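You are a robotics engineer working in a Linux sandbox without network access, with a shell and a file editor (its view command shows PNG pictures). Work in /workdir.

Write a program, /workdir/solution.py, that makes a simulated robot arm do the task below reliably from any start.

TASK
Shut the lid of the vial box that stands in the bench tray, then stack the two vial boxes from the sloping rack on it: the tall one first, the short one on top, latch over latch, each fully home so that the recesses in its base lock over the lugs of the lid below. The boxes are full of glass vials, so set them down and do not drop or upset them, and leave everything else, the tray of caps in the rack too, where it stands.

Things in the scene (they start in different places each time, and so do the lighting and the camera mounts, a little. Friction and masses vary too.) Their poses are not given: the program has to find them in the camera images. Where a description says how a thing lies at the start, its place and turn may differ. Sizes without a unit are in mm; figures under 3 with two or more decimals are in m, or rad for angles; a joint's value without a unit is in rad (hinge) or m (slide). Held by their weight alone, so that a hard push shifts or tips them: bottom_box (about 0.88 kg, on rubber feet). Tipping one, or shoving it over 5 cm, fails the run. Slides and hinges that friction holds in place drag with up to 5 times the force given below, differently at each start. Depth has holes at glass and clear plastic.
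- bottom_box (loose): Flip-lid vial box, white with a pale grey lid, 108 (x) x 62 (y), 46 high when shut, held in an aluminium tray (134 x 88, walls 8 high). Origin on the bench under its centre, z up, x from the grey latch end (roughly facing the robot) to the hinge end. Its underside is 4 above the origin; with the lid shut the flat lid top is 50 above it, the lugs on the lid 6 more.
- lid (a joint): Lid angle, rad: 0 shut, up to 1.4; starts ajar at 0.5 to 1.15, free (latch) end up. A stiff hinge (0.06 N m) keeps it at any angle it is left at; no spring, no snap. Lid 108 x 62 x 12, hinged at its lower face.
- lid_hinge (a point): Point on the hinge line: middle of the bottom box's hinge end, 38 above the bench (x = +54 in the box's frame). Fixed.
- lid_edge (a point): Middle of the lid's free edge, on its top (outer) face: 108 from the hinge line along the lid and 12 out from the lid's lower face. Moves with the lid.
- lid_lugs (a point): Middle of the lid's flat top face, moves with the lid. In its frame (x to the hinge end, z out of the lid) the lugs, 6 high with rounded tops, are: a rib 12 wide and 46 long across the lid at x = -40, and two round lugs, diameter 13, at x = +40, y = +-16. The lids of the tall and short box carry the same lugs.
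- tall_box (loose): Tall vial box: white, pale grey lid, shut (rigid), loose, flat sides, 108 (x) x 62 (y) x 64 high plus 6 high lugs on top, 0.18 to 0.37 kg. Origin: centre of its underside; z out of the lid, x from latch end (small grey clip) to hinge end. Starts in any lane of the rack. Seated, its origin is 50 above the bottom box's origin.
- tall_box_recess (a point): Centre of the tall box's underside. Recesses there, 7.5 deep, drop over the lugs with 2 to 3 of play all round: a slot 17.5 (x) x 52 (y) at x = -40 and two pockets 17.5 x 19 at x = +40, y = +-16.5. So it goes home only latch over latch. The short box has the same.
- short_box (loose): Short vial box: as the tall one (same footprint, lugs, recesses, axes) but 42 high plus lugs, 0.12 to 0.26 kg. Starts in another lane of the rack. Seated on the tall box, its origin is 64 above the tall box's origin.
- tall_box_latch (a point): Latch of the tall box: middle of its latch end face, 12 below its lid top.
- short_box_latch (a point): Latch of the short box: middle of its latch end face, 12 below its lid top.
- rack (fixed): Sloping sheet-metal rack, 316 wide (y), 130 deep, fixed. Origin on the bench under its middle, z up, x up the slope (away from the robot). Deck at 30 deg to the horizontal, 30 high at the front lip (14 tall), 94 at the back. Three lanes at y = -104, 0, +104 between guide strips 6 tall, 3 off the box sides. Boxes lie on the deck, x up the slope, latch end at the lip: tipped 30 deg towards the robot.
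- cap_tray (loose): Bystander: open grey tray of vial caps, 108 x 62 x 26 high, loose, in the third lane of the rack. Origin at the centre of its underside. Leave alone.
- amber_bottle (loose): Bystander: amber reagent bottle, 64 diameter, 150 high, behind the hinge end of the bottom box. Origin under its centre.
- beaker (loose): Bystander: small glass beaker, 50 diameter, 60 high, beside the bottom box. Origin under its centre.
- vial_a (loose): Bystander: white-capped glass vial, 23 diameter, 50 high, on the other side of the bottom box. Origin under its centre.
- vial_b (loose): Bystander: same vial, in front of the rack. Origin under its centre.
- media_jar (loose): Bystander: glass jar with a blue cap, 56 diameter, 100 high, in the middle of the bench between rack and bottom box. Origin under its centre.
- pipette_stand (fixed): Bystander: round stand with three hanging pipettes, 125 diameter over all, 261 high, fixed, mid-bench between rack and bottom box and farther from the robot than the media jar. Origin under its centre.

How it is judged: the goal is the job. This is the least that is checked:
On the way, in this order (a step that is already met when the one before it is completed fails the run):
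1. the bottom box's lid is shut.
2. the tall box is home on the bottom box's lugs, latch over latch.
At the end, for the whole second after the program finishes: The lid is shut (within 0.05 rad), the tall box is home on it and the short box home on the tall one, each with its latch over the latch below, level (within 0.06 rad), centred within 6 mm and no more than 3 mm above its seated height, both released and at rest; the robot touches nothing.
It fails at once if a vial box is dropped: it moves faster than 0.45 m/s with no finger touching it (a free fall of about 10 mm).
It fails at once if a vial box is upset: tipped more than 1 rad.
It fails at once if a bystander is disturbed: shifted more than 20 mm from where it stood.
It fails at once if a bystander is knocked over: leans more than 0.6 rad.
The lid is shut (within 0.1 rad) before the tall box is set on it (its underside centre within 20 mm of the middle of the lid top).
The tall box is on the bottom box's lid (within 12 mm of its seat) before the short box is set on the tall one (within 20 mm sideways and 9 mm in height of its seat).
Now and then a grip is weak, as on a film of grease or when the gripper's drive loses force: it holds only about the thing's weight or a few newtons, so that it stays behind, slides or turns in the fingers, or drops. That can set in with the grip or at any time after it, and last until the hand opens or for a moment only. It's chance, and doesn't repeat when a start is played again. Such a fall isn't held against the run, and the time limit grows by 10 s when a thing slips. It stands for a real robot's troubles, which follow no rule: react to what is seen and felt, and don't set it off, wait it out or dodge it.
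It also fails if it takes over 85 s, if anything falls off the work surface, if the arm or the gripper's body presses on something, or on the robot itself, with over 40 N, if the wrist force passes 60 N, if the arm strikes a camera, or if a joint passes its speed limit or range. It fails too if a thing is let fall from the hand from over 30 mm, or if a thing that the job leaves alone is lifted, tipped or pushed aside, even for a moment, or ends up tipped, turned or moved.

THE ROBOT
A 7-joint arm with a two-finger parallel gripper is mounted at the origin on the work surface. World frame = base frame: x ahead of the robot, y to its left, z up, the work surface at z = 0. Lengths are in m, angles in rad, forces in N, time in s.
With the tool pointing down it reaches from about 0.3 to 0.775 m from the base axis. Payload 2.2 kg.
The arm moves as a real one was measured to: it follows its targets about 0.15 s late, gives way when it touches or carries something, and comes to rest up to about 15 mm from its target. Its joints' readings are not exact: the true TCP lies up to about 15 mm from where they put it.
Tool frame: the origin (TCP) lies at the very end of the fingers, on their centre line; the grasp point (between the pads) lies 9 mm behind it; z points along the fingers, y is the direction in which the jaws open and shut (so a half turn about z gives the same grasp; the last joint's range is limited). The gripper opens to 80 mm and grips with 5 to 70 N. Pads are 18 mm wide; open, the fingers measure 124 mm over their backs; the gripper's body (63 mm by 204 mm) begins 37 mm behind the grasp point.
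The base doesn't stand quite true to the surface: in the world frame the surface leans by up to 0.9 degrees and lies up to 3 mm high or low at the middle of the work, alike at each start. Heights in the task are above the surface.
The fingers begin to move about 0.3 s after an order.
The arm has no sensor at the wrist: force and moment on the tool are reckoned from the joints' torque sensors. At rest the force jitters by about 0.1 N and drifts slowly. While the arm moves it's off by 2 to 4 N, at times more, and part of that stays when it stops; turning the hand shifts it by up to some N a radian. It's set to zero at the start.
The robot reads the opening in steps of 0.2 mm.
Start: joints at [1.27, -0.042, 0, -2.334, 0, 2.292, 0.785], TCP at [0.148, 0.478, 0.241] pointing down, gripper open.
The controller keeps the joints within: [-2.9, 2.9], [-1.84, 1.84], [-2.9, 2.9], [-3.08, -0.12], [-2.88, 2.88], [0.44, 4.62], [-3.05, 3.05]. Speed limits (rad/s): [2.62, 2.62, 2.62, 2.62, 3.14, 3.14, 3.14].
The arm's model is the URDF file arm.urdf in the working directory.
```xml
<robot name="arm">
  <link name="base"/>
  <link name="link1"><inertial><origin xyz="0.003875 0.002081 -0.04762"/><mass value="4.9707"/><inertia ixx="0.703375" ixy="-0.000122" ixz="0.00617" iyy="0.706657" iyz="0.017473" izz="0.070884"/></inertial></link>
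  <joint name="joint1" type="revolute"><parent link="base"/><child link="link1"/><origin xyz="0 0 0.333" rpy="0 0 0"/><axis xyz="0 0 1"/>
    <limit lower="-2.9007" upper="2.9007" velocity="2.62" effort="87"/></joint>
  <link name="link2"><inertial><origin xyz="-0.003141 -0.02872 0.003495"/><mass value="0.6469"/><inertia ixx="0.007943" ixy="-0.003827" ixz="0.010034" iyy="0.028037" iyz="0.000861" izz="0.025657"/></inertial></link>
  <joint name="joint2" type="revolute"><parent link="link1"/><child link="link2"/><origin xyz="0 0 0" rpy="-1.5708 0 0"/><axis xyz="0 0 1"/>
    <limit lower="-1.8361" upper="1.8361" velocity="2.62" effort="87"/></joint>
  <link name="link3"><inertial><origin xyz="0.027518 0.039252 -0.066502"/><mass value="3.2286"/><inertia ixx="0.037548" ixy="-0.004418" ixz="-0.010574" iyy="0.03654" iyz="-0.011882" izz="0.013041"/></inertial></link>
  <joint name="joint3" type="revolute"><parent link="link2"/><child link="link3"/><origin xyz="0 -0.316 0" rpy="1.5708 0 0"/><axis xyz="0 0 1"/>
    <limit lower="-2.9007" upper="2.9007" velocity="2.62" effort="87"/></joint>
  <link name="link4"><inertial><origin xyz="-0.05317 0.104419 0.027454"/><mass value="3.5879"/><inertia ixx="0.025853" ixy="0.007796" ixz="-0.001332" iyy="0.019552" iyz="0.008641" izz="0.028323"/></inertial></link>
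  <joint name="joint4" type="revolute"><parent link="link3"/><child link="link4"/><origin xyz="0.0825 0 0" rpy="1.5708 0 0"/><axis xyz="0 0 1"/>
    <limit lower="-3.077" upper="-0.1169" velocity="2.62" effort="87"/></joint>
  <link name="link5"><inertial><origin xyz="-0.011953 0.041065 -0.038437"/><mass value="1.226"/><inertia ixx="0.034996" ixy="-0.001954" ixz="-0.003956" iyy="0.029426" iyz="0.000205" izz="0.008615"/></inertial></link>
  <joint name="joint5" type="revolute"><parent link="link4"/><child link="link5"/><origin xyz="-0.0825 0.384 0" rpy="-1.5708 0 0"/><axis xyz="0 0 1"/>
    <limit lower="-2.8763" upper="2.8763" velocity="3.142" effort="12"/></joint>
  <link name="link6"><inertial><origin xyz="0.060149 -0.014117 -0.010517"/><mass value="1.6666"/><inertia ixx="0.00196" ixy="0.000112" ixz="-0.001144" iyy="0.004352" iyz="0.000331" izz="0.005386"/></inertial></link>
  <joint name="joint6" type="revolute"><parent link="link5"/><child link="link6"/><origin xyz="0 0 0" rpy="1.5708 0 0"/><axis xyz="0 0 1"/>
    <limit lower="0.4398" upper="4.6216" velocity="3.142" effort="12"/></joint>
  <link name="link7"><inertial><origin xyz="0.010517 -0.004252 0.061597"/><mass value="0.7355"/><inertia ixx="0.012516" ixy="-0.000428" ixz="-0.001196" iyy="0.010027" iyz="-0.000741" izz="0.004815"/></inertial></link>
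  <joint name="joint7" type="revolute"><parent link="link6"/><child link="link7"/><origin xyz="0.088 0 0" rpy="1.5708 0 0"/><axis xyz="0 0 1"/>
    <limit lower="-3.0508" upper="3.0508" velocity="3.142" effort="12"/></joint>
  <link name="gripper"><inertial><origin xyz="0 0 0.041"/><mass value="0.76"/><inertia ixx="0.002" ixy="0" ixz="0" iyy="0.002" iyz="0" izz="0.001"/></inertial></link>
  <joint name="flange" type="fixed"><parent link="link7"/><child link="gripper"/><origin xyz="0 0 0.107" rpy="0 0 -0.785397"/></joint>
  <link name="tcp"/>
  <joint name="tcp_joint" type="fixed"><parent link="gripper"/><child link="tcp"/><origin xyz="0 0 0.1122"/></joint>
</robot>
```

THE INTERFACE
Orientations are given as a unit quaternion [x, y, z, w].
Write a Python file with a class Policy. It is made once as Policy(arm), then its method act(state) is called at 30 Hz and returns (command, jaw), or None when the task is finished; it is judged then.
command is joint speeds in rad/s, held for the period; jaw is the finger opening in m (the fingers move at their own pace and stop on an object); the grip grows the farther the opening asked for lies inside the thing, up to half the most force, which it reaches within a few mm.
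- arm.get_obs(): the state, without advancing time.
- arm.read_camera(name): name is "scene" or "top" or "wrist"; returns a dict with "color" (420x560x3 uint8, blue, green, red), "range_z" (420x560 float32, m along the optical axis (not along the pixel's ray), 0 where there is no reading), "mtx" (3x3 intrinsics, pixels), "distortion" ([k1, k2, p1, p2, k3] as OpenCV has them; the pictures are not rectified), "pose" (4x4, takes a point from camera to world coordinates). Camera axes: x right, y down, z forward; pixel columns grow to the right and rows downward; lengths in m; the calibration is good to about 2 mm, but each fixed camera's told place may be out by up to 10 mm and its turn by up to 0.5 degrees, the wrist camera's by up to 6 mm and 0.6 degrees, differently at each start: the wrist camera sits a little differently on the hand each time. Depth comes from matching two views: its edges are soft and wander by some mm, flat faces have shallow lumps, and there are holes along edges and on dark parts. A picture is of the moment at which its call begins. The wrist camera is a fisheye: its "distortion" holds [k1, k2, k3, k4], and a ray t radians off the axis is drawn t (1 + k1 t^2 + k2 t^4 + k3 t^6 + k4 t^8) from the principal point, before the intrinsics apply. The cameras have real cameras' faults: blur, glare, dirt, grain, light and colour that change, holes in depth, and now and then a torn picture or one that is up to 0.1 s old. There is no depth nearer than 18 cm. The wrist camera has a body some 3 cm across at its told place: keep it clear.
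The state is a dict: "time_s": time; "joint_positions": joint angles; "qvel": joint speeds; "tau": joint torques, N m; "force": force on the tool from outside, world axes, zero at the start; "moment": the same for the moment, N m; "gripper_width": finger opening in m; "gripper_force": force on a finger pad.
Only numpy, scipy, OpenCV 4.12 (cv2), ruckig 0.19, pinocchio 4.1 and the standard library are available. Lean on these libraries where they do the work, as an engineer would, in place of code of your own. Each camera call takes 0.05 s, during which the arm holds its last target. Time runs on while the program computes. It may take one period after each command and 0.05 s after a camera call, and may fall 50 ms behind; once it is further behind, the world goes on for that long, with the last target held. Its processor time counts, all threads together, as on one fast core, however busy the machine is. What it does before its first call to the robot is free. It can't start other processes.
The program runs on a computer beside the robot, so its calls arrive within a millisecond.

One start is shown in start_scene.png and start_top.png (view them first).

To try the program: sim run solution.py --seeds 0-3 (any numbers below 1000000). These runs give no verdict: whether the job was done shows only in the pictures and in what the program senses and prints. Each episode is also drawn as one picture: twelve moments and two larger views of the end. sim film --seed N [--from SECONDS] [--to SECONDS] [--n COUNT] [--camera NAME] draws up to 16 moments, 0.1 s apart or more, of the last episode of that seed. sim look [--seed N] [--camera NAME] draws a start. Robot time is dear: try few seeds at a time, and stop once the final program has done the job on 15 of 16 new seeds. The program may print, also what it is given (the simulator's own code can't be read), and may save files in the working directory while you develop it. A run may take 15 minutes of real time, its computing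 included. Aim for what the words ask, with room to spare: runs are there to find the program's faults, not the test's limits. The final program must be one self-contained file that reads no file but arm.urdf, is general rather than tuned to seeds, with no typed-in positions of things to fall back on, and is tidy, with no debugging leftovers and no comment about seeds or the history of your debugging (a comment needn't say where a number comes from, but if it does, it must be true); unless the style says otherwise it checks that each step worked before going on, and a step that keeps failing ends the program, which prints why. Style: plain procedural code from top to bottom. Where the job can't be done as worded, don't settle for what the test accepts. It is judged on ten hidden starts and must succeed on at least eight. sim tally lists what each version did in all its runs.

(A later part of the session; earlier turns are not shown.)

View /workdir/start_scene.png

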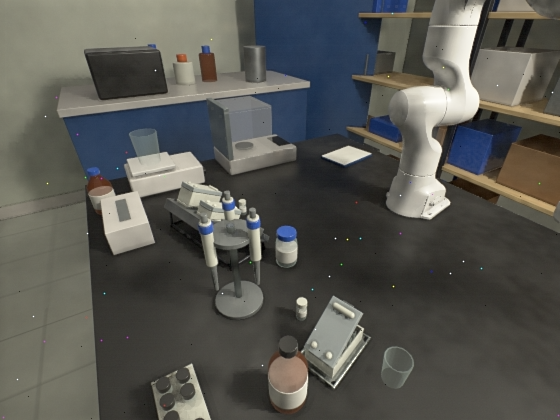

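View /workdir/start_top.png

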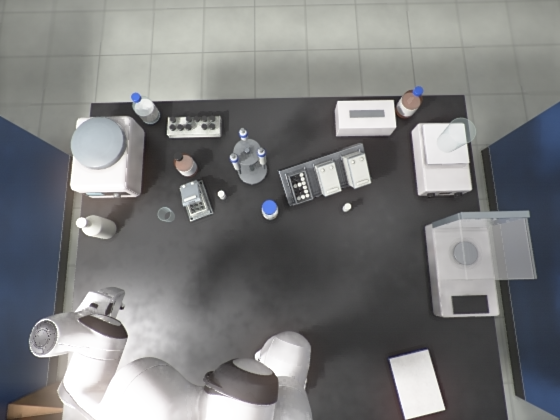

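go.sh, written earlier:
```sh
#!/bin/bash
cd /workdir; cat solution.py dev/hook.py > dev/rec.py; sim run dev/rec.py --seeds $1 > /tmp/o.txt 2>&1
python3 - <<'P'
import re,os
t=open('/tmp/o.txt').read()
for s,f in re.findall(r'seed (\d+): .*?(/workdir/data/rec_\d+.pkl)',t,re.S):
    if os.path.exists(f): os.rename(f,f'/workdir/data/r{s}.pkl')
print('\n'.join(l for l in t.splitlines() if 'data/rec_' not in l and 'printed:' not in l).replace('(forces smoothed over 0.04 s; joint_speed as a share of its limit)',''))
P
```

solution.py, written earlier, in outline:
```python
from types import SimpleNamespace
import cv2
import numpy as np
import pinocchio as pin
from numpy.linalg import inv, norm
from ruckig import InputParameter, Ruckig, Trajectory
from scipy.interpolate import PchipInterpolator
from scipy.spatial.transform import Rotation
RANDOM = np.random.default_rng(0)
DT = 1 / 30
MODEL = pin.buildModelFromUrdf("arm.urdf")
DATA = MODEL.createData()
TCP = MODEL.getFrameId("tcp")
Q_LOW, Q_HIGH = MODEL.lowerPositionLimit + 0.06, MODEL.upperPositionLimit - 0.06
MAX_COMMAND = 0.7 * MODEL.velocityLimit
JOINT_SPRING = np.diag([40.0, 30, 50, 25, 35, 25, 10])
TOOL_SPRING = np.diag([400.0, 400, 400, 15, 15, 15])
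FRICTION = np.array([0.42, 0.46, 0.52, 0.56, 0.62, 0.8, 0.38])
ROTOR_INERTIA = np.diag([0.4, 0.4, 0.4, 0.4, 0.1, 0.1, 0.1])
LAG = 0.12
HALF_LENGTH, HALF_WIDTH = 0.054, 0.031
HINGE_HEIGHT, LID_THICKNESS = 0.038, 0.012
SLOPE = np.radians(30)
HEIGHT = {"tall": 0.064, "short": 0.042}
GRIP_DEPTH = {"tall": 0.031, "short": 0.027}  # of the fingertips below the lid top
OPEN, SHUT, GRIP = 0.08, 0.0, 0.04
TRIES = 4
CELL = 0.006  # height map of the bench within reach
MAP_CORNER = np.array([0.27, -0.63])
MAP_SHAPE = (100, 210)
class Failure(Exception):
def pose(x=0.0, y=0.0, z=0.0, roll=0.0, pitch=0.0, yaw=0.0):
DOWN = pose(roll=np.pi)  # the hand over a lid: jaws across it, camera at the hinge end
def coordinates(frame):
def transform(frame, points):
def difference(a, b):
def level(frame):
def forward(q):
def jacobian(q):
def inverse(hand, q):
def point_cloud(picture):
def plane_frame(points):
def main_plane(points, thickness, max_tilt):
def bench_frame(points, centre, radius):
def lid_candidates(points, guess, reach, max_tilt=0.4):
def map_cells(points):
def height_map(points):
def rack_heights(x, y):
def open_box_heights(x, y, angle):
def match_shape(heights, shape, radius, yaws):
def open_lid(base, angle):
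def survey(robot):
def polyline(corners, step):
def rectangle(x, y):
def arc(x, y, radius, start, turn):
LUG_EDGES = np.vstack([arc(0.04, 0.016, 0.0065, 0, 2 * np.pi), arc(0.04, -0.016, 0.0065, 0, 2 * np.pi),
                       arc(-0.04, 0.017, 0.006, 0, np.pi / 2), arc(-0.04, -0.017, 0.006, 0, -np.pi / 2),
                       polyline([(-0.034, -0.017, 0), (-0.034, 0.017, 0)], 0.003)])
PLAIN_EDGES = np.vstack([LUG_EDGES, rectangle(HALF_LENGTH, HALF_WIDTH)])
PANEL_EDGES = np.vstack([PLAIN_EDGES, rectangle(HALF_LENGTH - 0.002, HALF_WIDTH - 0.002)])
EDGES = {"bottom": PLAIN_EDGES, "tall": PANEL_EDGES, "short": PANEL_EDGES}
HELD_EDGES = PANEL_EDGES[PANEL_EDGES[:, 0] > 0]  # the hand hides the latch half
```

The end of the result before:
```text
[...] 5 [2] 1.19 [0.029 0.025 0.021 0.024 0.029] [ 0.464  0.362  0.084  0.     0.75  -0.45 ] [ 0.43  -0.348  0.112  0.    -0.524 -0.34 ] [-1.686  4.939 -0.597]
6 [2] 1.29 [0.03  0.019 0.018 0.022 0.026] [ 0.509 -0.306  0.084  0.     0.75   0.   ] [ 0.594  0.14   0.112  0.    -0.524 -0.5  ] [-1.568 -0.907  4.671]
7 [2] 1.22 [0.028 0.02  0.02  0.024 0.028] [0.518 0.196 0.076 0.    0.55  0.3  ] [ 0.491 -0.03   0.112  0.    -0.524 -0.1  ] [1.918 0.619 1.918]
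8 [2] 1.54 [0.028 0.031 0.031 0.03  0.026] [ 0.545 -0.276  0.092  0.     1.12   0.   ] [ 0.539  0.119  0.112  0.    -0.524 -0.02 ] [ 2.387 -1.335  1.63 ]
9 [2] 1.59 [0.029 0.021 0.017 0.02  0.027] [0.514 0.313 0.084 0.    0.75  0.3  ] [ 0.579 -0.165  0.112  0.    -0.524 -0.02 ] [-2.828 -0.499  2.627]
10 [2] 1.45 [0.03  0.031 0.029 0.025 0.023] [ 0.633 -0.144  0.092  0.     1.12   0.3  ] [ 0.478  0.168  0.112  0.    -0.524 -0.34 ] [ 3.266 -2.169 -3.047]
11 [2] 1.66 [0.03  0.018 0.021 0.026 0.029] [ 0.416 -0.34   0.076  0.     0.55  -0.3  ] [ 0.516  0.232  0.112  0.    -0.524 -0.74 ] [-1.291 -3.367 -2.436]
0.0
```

```bash
cd /workdir; dev/go.sh 1
```

```text
seed 1: ran (5.09 s, 0.68 s of it while the program computed)
  peaks : {'wrist_N': 30.86, 'joint_speed': 0.72}
      3.5 lid angle 0.903 rad
      3.8 stopped: the hand ran into something
seed 1 drawn, picture: /workdir/pics/film_14_1.png
1 run
```

```bash
cd /workdir; cat > dev/lg.py <<'E'
import sys,pickle; sys.path.insert(0,'/workdir')
from solution import *
np.set_printoptions(precision=1,suppress=True,linewidth=200)
R=pickle.load(open(f'data/r{sys.argv[1]}.pkl','rb')); a,b,k=float(sys.argv[2]),float(sys.argv[3]),int(sys.argv[4])
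f=lambda v:' '.join('%6.1f'%x for x in v)
for st,h,firm,jaw,tg in [l for l in R['log'] if a<=l[0]['time_s']<=b][::k]:
    print('%5.2f'%st['time_s'],'F' if firm else 's',f(h[:3,3]*1000),'|',f(difference(forward(st['joint_positions']),h)*1000),'|',f(st['force']),'| %.1f %.1f'%(st['gripper_width']*1000,st['gripper_force']),f((tg-st['joint_positions'])*1000) if len(sys.argv)>5 else '',f(st['qvel']) if len(sys.argv)>5 else '')
E
python3 dev/lg.py 1 0 5 1 v
```

View /workdir/pics/film_14_1.png

```text
 0.69 F  148.1  477.4  239.0 |    0.0    0.0    0.0    0.1   -0.0   -0.0 |   -0.0    0.0   -0.1 | 80.5 0.0    0.0    0.0   -0.0   -0.0   -0.0   -0.0    0.0    0.0   -0.0    0.0    0.0    0.0    0.0   -0.0
 0.72 F  148.1  477.4  239.0 |   -0.0    0.0    0.0    0.0   -0.0    0.1 |   -0.0   -0.1   -0.2 | 80.5 0.0    1.6   -0.1   -1.9   -0.2   -0.5   -0.0    2.0   -0.0    0.0   -0.0   -0.0   -0.0    0.0   -0.0
 0.76 F  148.2  477.3  239.0 |   -0.1    0.0   -0.0   -0.0    0.0    0.6 |   -0.1    0.0   -0.1 | 80.5 0.0   -2.3   -0.6   -0.6   -0.1   -1.3   -0.6   10.3   -0.0   -0.0    0.0    0.0    0.0    0.0   -0.0
 0.79 F  148.5  477.2  239.0 |   -0.4    0.1   -0.0   -0.0    0.0    2.0 |   -0.1    0.1   -0.1 | 80.5 0.0   -7.3   -1.5   -0.5    0.1   -1.7   -2.2   18.8   -0.0   -0.0   -0.0   -0.0    0.0    0.0   -0.0
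 0.82 F  149.1  477.0  239.0 |   -1.0    0.3   -0.0   -0.0   -0.0    4.7 |   -0.1   -0.0   -0.1 | 80.5 0.0  -12.5   -3.1   -2.2   -0.1   -1.3   -4.7   23.7    0.0    0.0   -0.0   -0.0    0.0    0.0    0.0
 0.86 F  150.1  476.7  239.1 |   -2.0    0.7   -0.1   -0.0   -0.0    9.2 |   -0.6    0.1   -0.1 | 80.5 0.0  -19.3   -4.9   -4.4   -0.0   -0.4   -7.9   30.7   -0.0    0.0   -0.0   -0.0    0.0    0.0   -0.0
 0.89 F  151.6  476.2  239.2 |   -3.1    1.1   -0.2   -0.0    0.0   15.1 |   -1.1    0.7   -0.0 | 80.5 0.0  -28.4   -6.6   -6.4    0.9    0.3  -12.6   41.2   -0.0    0.0   -0.0   -0.0    0.0    0.0    0.0
 0.93 F  153.6  475.5  239.3 |   -4.1    1.4   -0.3    0.0    0.0   21.0 |   -2.1    1.9    0.0 | 80.5 0.0  -39.1   -8.0   -7.7    2.4    1.1  -17.7   54.6   -0.1   -0.0   -0.0   -0.0    0.0   -0.0    0.1
 0.96 F  156.3  474.6  239.5 |   -4.7    1.7   -0.5   -0.1    0.1   26.4 |   -2.9    1.8   -0.7 | 80.5 0.0  -50.7   -8.8   -7.9    4.7    1.6  -22.7   69.6   -0.1    0.0   -0.0    0.0    0.0    0.0    0.1
 0.99 F  159.7  473.5  239.7 |   -4.9    1.8   -0.7   -0.1    0.1   30.6 |   -2.7    2.4    0.2 | 80.5 0.0  -61.3   -8.4   -6.2    8.2    2.0  -27.4   84.8   -0.2    0.0   -0.1   -0.0   -0.0   -0.0    0.2
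 1.02 F  163.8  472.1  240.0 |   -4.2    1.6   -1.0   -0.1    0.2   32.7 |   -3.3    1.5    0.4 | 79.3 0.0  -69.6   -7.0   -3.5   12.9    2.0  -32.2   99.9   -0.3   -0.0   -0.1    0.0   -0.0    0.0    0.2
 1.06 F  168.6  470.5  240.3 |   -2.7    1.2   -1.2    0.1    0.3   33.0 |   -3.3    1.1   -0.6 | 77.1 0.0  -73.3   -5.5   -1.6   17.5    1.5  -36.5  114.8   -0.3    0.0   -0.1    0.0   -0.0   -0.0    0.3
 1.09 F  174.0  468.7  240.6 |   -0.7    0.6   -1.3    0.6    0.1   31.9 |   -2.5    1.0   -0.6 | 74.3 0.0  -72.4   -4.1   -1.2   21.1    0.8  -40.2  129.5   -0.4    0.0   -0.1    0.0    0.0    0.0    0.3
 1.12 F  180.1  466.6  241.0 |    1.6   -0.0   -1.1    1.8   -0.3   30.4 |   -0.8    1.5   -0.7 | 71.2 0.0  -70.0   -1.8    0.0   24.5    0.4  -43.9  143.9   -0.5    0.0   -0.1    0.0    0.0   -0.0    0.4
 1.16 F  186.9  464.3  241.5 |    3.7   -0.4   -0.7    3.5   -1.0   29.3 |   -1.5    0.5   -0.5 | 68.1 0.0  -63.6    2.7   -1.8   28.7   -1.1  -48.3  158.8   -0.5    0.0   -0.1    0.1    0.0   -0.0    0.4
 1.19 F  194.4  461.8  241.9 |    5.2   -0.7   -0.2    5.4   -1.9   29.1 |   -1.3    0.9    0.1 | 64.8 0.0  -58.3   11.8   -3.6   35.5   -2.3  -53.2  173.1   -0.5   -0.0   -0.1    0.1    0.0   -0.0    0.5
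 1.23 F  202.5  459.1  242.5 |    5.6   -0.7    0.4    6.8   -2.6   30.4 |   -1.4    0.8    0.3 | 61.4 0.0  -54.2   20.3   -7.0   41.9   -3.3  -57.7  186.4   -0.4    0.0   -0.1    0.1    0.0   -0.1    0.6
 1.26 F  211.3  456.1  243.0 |    4.8   -0.7    1.0    7.2   -2.9   33.1 |   -0.6    0.9   -0.2 | 58.1 0.0  -52.8   27.5  -12.0   47.6   -4.4  -60.5  198.2   -0.4   -0.0   -0.1    0.1   -0.0   -0.1    0.7
 1.29 F  220.8  452.9  243.6 |    2.7   -0.5    1.4    6.7   -2.7   37.1 |   -1.7    0.9    1.0 | 54.9 0.0  -54.8   36.1  -18.3   55.1   -5.0  -61.4  207.7   -0.4    0.0   -0.1    0.1   -0.0   -0.1    0.8
 1.32 F  230.9  449.5  244.3 |   -0.3   -0.1    1.5    5.4   -2.2   41.5 |   -1.7    0.3    0.2 | 51.4 0.0  -59.6   45.5  -24.6   64.0   -4.6  -60.7  214.1   -0.3    0.0   -0.1    0.1    0.0   -0.1    0.8
 1.36 F  241.5  446.0  245.0 |   -3.6    0.5    1.5    4.0   -1.4   45.4 |   -3.9    1.5    0.6 | 48.2 0.0  -66.9   55.1  -30.3   74.0   -3.1  -59.3  216.9   -0.3    0.1   -0.2    0.1    0.0   -0.1    0.9
 1.39 F  252.5  442.3  245.7 |   -6.5    1.0    1.2    2.7   -0.7   48.0 |   -4.0    0.8    0.8 | 44.9 0.0  -75.4   64.3  -34.8   84.7   -0.4  -58.7  216.8   -0.3    0.1   -0.2    0.2   -0.0   -0.1    0.9
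 1.43 F  263.8  438.5  246.4 |   -8.3    1.3    0.8    1.8   -0.4   48.7 |   -4.4    2.2   -0.3 | 41.5 0.0  -83.7   72.3  -37.0   95.5    4.4  -59.5  214.5   -0.4    0.2   -0.2    0.2   -0.0   -0.1    0.9
 1.46 F  275.3  434.6  247.2 |   -8.6    1.3    0.4    1.7   -0.6   47.4 |   -6.1    2.0   -0.6 | 38.2 0.0  -89.7   78.5  -36.2  105.2    9.7  -62.4  212.1   -0.4    0.2   -0.3    0.3    0.0   -0.0    0.9
 1.49 F  286.9  430.7  247.9 |   -7.2    0.7   -0.1    2.1   -1.4   44.1 |   -5.2    1.3   -0.0 | 34.9 0.0  -91.5   82.4  -32.3  112.6   13.4  -67.1  212.1   -0.5    0.3   -0.3    0.3    0.0   -0.0    0.9
 1.52 F  298.6  426.8  248.6 |   -4.3   -0.5   -0.4    2.8   -2.8   39.4 |   -4.0    1.9   -0.3 | 31.5 0.0  -88.5   83.9  -25.5  117.4   16.0  -73.0  214.8   -0.6    0.3   -0.3    0.4    0.0   -0.1    0.9
 1.56 F  310.2  422.9  249.4 |   -0.2   -2.3   -0.6    3.3   -4.5   34.0 |   -3.2    1.4    0.2 | 28.2 0.0  -81.8   84.3  -17.5  120.4   19.0  -79.5  220.0   -0.6    0.3   -0.3    0.5   -0.0   -0.1    0.8
 1.59 F  321.8  419.0  250.1 |    4.0   -4.4   -0.7    3.0   -6.2   29.1 |   -2.2    0.9   -1.2 | 24.8 0.0  -71.5   83.5   -9.6  121.8   22.6  -85.1  227.4   -0.6    0.4   -0.3    0.5    0.0   -0.1    0.8
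 1.62 F  333.4  415.1  250.9 |    7.7   -6.6   -0.8    1.9   -7.5   25.4 |   -1.7   -0.7    0.1 | 21.5 0.0  -58.3   81.0   -2.9  121.0   26.8  -88.2  235.3   -0.6    0.4   -0.2    0.5    0.0   -0.2    0.8
 1.66 F  344.9  411.2  251.6 |   10.0   -8.2   -0.9   -0.1   -8.3   22.9 |   -1.0   -0.7   -1.1 | 18.2 0.0  -43.6   77.0    1.1  117.7   31.2  -88.2  240.6   -0.6    0.4   -0.2    0.6    0.0   -0.2    0.9
 1.69 F  356.1  407.4  252.4 |   10.6   -8.9   -1.0   -2.5   -8.0   21.2 |   -0.3   -1.1    0.4 | 14.8 0.0  -30.7   72.7    1.5  113.4   35.7  -85.4  240.6   -0.5    0.4   -0.1    0.5    0.0   -0.2    1.0
 1.73 F  367.0  403.8  253.1 |    9.2   -8.1   -1.0   -4.2   -6.6   20.0 |   -0.7   -1.3   -0.2 | 11.5 0.0  -21.6   68.5   -1.9  108.8   38.7  -80.6  234.1   -0.4    0.4   -0.0    0.5    0.1   -0.2    1.0
 1.76 F  377.5  400.2  253.7 |    6.1   -5.8   -1.0   -4.9   -4.5   19.3 |   -2.1   -1.9   -0.3 | 8.3 0.0  -17.8   64.6   -8.5  104.1   39.3  -75.0  220.8   -0.3    0.3   -0.0    0.5    0.1   -0.2    1.1
 1.79 F  387.5  396.9  254.4 |    1.7   -2.3   -0.8   -4.7   -2.5   18.7 |   -3.8   -0.0   -0.6 | 4.8 0.0  -19.5   61.2  -16.6   99.5   38.1  -69.3  201.3   -0.2    0.3   -0.0    0.5    0.1   -0.2    1.1
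 1.82 F  396.8  393.7  255.0 |   -2.9    1.8   -0.5   -4.0   -1.2   17.7 |   -4.5    0.0   -0.1 | 2.4 0.0  -26.2   58.3  -24.3   94.8   36.2  -64.5  176.8   -0.1    0.3   -0.0    0.5    0.1   -0.2    1.1
 1.86 F  405.5  390.8  255.5 |   -7.1    5.7   -0.2   -3.1   -1.0   16.0 |   -6.0    1.5    0.1 | 1.2 0.0  -37.4   56.5  -29.5   91.1   35.2  -61.5  149.2   -0.1    0.3   -0.1    0.4    0.1   -0.1    1.0
 1.89 F  413.5  388.1  256.0 |   -9.8    8.6    0.4   -2.2   -2.2   13.3 |   -6.1    2.0    0.0 | 0.5 0.0  -51.3   56.3  -30.6   88.9   36.1  -60.8  120.6   -0.1    0.3   -0.1    0.4    0.0   -0.1    0.9
 1.93 F  420.8  385.7  256.5 |  -10.6    9.6    0.9   -1.8   -4.4    9.6 |   -6.0    4.6    0.5 | 0.5 0.0  -64.0   56.4  -26.5   86.9   38.8  -61.5   95.4   -0.1    0.2   -0.2    0.4    0.0   -0.1    0.7
 1.96 F  427.4  383.4  256.9 |   -9.3    8.5    1.4   -1.9   -6.9    4.6 |   -7.1    4.5    0.2 | 0.5 0.0  -71.9   56.2  -17.3   84.6   42.4  -62.9   77.2   -0.2    0.2   -0.2    0.4    0.0   -0.1    0.5
 1.99 F  433.4  381.4  257.3 |   -5.9    5.2    1.8   -2.2   -8.9   -1.4 |   -6.3    3.9    1.0 | 0.5 0.0  -72.9   55.2   -3.6   81.5   45.5  -63.9   67.4   -0.3    0.2   -0.3    0.3    0.0   -0.1    0.4
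 2.02 F  438.7  379.7  257.7 |   -1.2    0.1    2.0   -2.5   -9.6   -8.2 |   -3.8    2.9    0.3 | 0.5 0.0  -68.4   52.8   15.6   77.1   46.0  -63.8   66.9   -0.4    0.2   -0.2    0.3    0.1   -0.1    0.2
 2.06 F  443.3  378.1  258.0 |    4.1   -5.8    2.0   -2.2   -8.6  -15.3 |   -4.0    0.5   -0.6 | 0.5 0.0  -62.2   48.5   42.3   71.0   41.7  -61.9   74.7   -0.5    0.2   -0.1    0.3    0.1   -0.1    0.1
 2.09 F  447.2  376.8  258.2 |    8.9  -11.3    1.6   -0.9   -5.7  -21.9 |   -1.7   -0.6   -0.2 | 0.5 0.0  -42.5   42.5   55.0   63.1   34.5  -58.4   84.5   -0.5    0.2   -0.0    0.3    0.2   -0.1    0.0
 2.12 F  450.4  375.7  258.4 |   12.3  -15.3    1.1    1.1   -1.5  -27.3 |   -1.7   -2.5    0.4 | 0.5 0.0  -19.7   34.5   62.3   53.4   23.2  -53.3   95.3   -0.4    0.2    0.0    0.3    0.2   -0.1    0.1
 2.16 F  453.0  374.9  258.6 |   13.6  -16.6    0.4    3.5    3.5  -31.0 |   -1.4   -3.0   -0.7 | 0.5 0.0    1.8   24.7   66.5   42.2  -13.7  -46.8  112.4   -0.3    0.2    0.2    0.2    0.2   -0.1    0.1
 2.19 F  454.9  374.2  258.7 |   12.5  -14.7   -0.4    5.9    8.3  -32.2 |    0.1   -4.1   -0.7 | 0.5 0.0   17.2   15.3   60.5   31.2  -29.7  -39.8  112.2   -0.2    0.2    0.3    0.2    0.1   -0.1    0.3
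 2.23 F  456.2  373.8  258.8 |    9.0   -9.6   -1.2    6.6   11.7  -30.5 |    1.6   -3.7    0.5 | 0.5 0.0   29.2    6.8   43.9   15.6  -39.4  -16.7  101.8    0.0    0.1    0.4    0.1   -0.0   -0.1    0.4
 2.26 F  457.1  373.5  258.8 |    3.5   -1.9   -1.7    7.5   13.9  -27.2 |    0.1   -1.5   -0.9 | 0.5 0.0   23.7  -11.1   27.1   -9.4  -43.7    9.9   78.6    0.1    0.1    0.5    0.1   -0.0   -0.0    0.5
 2.29 F  457.6  373.3  258.9 |   -3.3    7.1   -2.2    7.5   14.4  -22.2 |   -1.8    1.3   -0.5 | 0.5 0.0    3.7  -26.6   10.4  -31.4  -42.4   21.9   40.1    0.2    0.1    0.4    0.1   -0.1   -0.0    0.5
 2.33 F  457.9  373.2  258.9 |  -10.0   15.2   -2.4    5.1   12.8  -16.3 |   -4.3    2.9   -0.6 | 0.5 0.0  -11.8  -29.2  -19.1  -34.3  -28.8   21.9  -28.3    0.3    0.0    0.3    0.0   -0.2    0.0    0.5
 2.36 F  458.0  373.2  258.9 |  -15.2   21.0   -2.4    0.7    9.4  -10.8 |   -6.0    5.1   -0.0 | 0.5 0.0  -35.6  -29.5  -31.8  -34.4  -17.3   21.7  -61.1    0.3   -0.0    0.1    0.0   -0.3    0.0    0.3
 2.39 F  458.0  373.2  258.9 |  -17.3   23.3   -2.3   -4.2    4.9   -5.0 |   -7.2    6.9   -0.2 | 0.5 0.0  -61.1  -28.3  -32.3  -32.9   -2.7   21.5  -82.0    0.1   -0.0   -0.0   -0.0   -0.2   -0.0   -0.0
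 2.42 F  458.0  373.2  258.9 |  -15.8   21.3   -2.1   -8.7    0.7   -3.2 |   -9.6    7.6    0.1 | 0.5 0.0  -78.7  -26.8  -25.2  -31.4   23.5   21.4  -93.1   -0.0   -0.0   -0.2   -0.0   -0.2    0.0   -0.1
 2.46 F  458.0  373.2  258.9 |  -10.6   15.2   -1.8  -12.6   -3.0   -7.1 |   -9.6    6.2   -0.9 | 0.5 0.0  -92.4  -26.7    0.4  -31.4   47.0   22.5  -91.5   -0.2   -0.0   -0.3   -0.0   -0.1    0.0   -0.3
 2.49 F  458.0  373.2  258.9 |   -2.8    5.8   -1.4  -14.4   -4.9  -13.8 |   -7.6    6.2   -0.5 | 0.5 0.0  -91.1  -26.8   30.8  -31.8   51.8   23.7  -72.4   -0.4   -0.0   -0.3   -0.0   -0.0   -0.0   -0.5
 2.52 F  458.0  373.2  258.9 |    6.4   -5.5   -0.9  -14.9   -5.9  -21.7 |   -4.1    2.3    0.2 | 0.5 0.0  -74.7  -27.1   59.7  -32.9   52.0   24.8  -42.9   -0.6   -0.0   -0.2   -0.0    0.1   -0.0   -0.5
 2.56 F  458.0  373.2  258.9 |   14.7  -16.1   -0.6  -11.9   -3.9  -30.3 |   -1.3   -0.7    0.0 | 0.5 0.0  -47.2  -27.7   81.0  -34.5   46.3   25.8   -8.4   -0.7   -0.0    0.0   -0.0    0.2    0.0   -0.5
 2.59 F  458.0  373.2  258.9 |   20.7  -24.1   -0.4   -5.7    0.3  -37.5 |    0.1   -3.1   -0.6 | 0.5 0.0   -9.7  -28.4   93.3  -36.1   23.2   26.9   62.4   -0.6   -0.0    0.1   -0.0    0.3    0.0   -0.4
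 2.62 F  458.0  373.2  258.9 |   23.2  -27.6   -0.3    1.8    5.7  -41.2 |    1.4   -5.3    0.2 | 0.5 0.0   35.1  -29.1   87.3  -37.8  -20.8   28.1  105.9   -0.4   -0.0    0.3   -0.0    0.3   -0.0   -0.2
 2.66 F  458.0  373.2  258.9 |   21.4  -25.4   -0.3    9.2   11.1  -40.6 |    2.3   -8.1   -0.6 | 0.5 0.0   57.1  -29.2   75.3  -38.6  -41.3   29.2  122.1   -0.2   -0.0    0.5   -0.0    0.2    0.0    0.0
 2.69 F  458.0  373.2  258.9 |   15.6  -17.9   -0.3   13.7   15.0  -33.0 |    3.2   -6.7    0.5 | 0.5 0.0   64.4  -28.8   53.4  -38.9  -55.6   30.3  121.6    0.1   -0.0    0.6   -0.0   -0.0    0.0    0.3
 2.73 F  458.0  373.2  258.9 |    6.0   -5.7   -0.3   16.2   17.8  -23.1 |    0.1   -4.1   -0.6 | 0.5 0.0   55.2  -28.3   23.8  -38.9  -61.9   31.4  102.8    0.3   -0.0    0.6   -0.0   -0.0    0.0    0.6
 2.76 F  458.0  373.2  258.9 |   -5.6    8.3   -0.3   15.7   18.3  -12.3 |   -2.4    0.2    0.5 | 0.5 0.0   30.9  -28.1   -9.3  -39.3  -60.7   32.4   66.8    0.5   -0.0    0.5   -0.0   -0.2   -0.0    0.8
 2.79 F  458.0  373.2  258.9 |  -16.9   21.2   -0.4   10.9   15.4   -2.0 |   -5.9    5.5   -0.4 | 0.5 0.0   -6.2  -28.5  -43.9  -40.2  -40.1   33.4  -21.9    0.6    0.0    0.3   -0.0   -0.4   -0.0    0.8
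 2.83 F  458.0  373.2  258.9 |  -25.5   30.5   -0.5    3.3    9.3    5.3 |   -9.2    7.6    0.3 | 0.5 0.0  -52.6  -29.4  -55.5  -41.2  -20.6   34.4  -72.8    0.5   -0.0    0.1   -0.0   -0.4    0.0    0.6
 2.86 F  458.0  373.2  258.9 |  -29.2   34.1   -0.6   -5.3    1.5    9.6 |  -11.3    9.3    0.1 | 0.5 0.0  -93.6  -29.7  -53.4  -41.2    3.9   35.1 -112.6    0.3   -0.0   -0.1   -0.0   -0.4    0.0    0.2
 2.89 F  458.0  373.2  258.9 |  -26.9   31.1   -0.8  -12.9   -5.2   10.9 |  -14.1   11.5    0.1 | 0.5 0.0 -121.7  -29.0  -40.5  -39.4   53.2   35.1 -140.2   -0.0   -0.0   -0.3   -0.1   -0.3    0.0   -0.1
 2.92 F  458.0  373.2  258.9 |  -18.7   21.4   -0.9  -18.9  -10.5    2.4 |  -11.4   10.0   -0.3 | 0.5 0.0 -129.2  -27.8  -12.1  -36.3   70.2   34.3 -134.0   -0.3   -0.0   -0.5   -0.1   -0.1    0.0   -0.4
 2.96 F  458.0  373.2  258.9 |   -6.1    6.6   -0.9  -21.7  -12.7   -9.9 |   -7.7    6.5   -0.1 | 0.5 0.0 -126.8  -25.8   39.0  -32.1   75.3   32.5 -105.1   -0.6   -0.0   -0.5   -0.0    0.0    0.0   -0.7
 2.99 F  458.0  373.2  258.9 |    8.0  -10.8   -0.7  -20.5  -12.1  -23.1 |   -3.1    2.0   -0.4 | 0.5 0.0  -95.2  -23.1   79.3  -27.0   71.3   28.8  -57.9   -0.9    0.0   -0.4    0.0    0.2    0.0   -0.9
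 3.02 F  458.0  373.2  258.9 |   20.7  -27.2   -0.6  -13.9   -7.7  -36.0 |    1.6   -3.1    0.8 | 0.5 0.0  -48.4  -22.2  109.4  -24.6   55.7   24.8    0.6   -1.0   -0.0   -0.1    0.0    0.4    0.0   -0.9
 3.06 F  458.0  373.2  258.9 |   29.5  -39.4   -0.5   -3.4   -1.0  -45.1 |    2.6   -7.7    0.7 | 0.5 0.0   10.2  -22.4  124.4  -23.0   22.9   18.7   97.1   -0.9   -0.0    0.2    0.0    0.5    0.0   -0.7
 3.09 F  458.0  373.2  258.9 |   32.8  -44.1   -0.4    8.5    6.9  -48.8 |    3.4  -10.8   -1.5 | 0.5 0.0   73.3  -22.1  113.9  -20.9  -35.2   11.9  158.7   -0.6   -0.0    0.5    0.0    0.4    0.0   -0.3
 3.12 F  458.0  373.2  258.9 |   29.9  -39.7   -0.2   19.5   14.2  -46.3 |    6.1  -12.5   -0.6 | 0.5 0.0  106.4  -21.2   91.3  -20.5  -64.6   11.0  182.6   -0.2   -0.0    0.7   -0.0    0.3    0.0    0.1
 3.16 F  458.0  373.2  258.9 |   20.9  -26.8    0.0   26.3   19.3  -35.3 |    6.3  -11.7   -0.2 | 0.5 0.0  115.2  -19.5   54.5  -20.1  -83.8   11.5  177.1    0.2   -0.0    0.9   -0.0   -0.0    0.0    0.6
 3.19 F  458.0  373.2  258.9 |    6.5   -7.7    0.2   28.6   22.2  -21.4 |    2.6   -4.9   -0.3 | 0.5 0.0   97.3  -17.7    8.0  -19.4  -89.6   11.4  140.8    0.6   -0.0    0.8    0.0   -0.2   -0.0    1.0
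 3.23 F  458.0  373.2  258.9 |  -11.0   13.6    0.3   25.4   21.2   -6.0 |   -1.5    2.8   -0.5 | 0.5 0.0   64.8  -16.6  -51.5  -19.2  -79.4   11.3   75.6    0.9   -0.0    0.7    0.0   -0.4   -0.0    1.2
 3.26 F  458.0  373.2  258.9 |  -28.0   32.3    0.4   16.6   14.9    8.1 |   -8.1    7.8    0.2 | 0.5 0.0    2.1  -17.1  -87.3  -20.6  -50.0   11.8  -39.2    1.0   -0.0    0.3   -0.0   -0.6   -0.0    1.2
 3.29 F  458.0  373.2  258.9 |  -40.3   45.1    0.3    4.6    4.2   17.5 |  -13.4   10.7    0.2 | 0.5 0.0  -79.8  -17.3  -92.1  -21.1  -15.4   12.2 -119.9    0.9   -0.0   -0.1    0.0   -0.6    0.0    0.9
 3.33 F  458.0  373.2  258.9 |  -44.7   49.4    0.3   -7.8   -8.4   21.9 |  -17.1   14.2    0.3 | 0.5 0.0 -144.1  -17.4  -83.1  -21.5   41.9   12.5 -186.5    0.5   -0.0   -0.4   -0.0   -0.5    0.0    0.3
 3.36 F  458.0  373.2  258.9 |  -39.4   44.1    0.4  -18.4  -18.9   21.1 |  -18.5   16.4    0.3 | 0.5 0.0 -184.4  -17.0  -52.4  -21.1   82.6   12.1 -211.5   -0.0   -0.0   -0.6   -0.0   -0.3    0.0   -0.2
 3.52 F  458.0  373.2  258.9 |   45.9  -64.3    0.5   -3.6   -3.0  -57.8 |    3.6   -6.4   -0.4 | 0.5 0.0  -35.2  -16.0   48.0  -20.0   53.0   12.0  -24.0   -1.2    0.0    0.0    0.0    0.5   -0.0   -1.1
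 3.56 F  458.0  373.2  258.9 |   54.4  -78.7    0.5    7.8    4.0  -67.6 |    1.5   -8.2   -0.0 | 0.5 0.0   59.3  -14.7  107.4  -19.9  -36.2   13.7   80.2   -0.8   -0.0    0.1   -0.0    0.4   -0.0   -0.7
 3.59 F  458.1  373.1  258.8 |   58.4  -85.8    0.6   17.1    9.4  -73.4 |    1.6   -7.3   -0.7 | 0.5 0.0  141.3   -9.6  119.9  -21.0  -72.5   23.3  171.4   -0.4   -0.0    0.2   -0.0    0.3   -0.0   -0.3
 3.62 F  458.3  373.0  258.5 |   57.3  -84.0    0.9   22.7   12.9  -70.3 |    7.0  -17.9   -1.1 | 0.5 0.0  210.3   -2.8  113.4  -21.6  -92.1   32.5  249.9   -0.1   -0.0    0.4    0.0   -0.0    0.0    0.0
 3.66 F  458.6  372.8  257.9 |   49.2  -70.3    1.5   26.1   15.7  -49.0 |    9.6  -19.2   -0.7 | 0.5 0.0  257.5    4.0   86.0  -22.4  -99.8   40.1  312.5    0.3    0.0    0.9   -0.0   -0.0    0.0    0.4
 3.69 F  459.2  372.5  256.8 |   31.8  -43.6    2.1   29.0   20.3  -21.7 |    9.4  -14.7   -0.1 | 0.5 0.0  229.5   11.9   33.8  -23.8 -100.3   50.0  277.3    0.9    0.0    1.1    0.0   -0.1    0.0    1.2
 3.73 F  460.1  372.1  255.3 |    5.8   -7.9    2.8   28.5   23.4    2.3 |    7.5   -4.9    0.2 | 0.5 0.0  175.2   20.5  -47.4  -25.6  -92.3   61.7  189.2    1.5    0.1    1.0    0.0   -0.3    0.1    1.9
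 3.76 F  461.4  371.4  253.2 |  -25.6   30.1    3.3   23.8   21.7   19.5 |   -2.6    8.6    0.1 | 0.5 0.0   75.2   28.1 -112.3  -28.9  -75.3   72.7   54.8    1.8    0.2    0.7    0.1   -0.5    0.2    2.2
```

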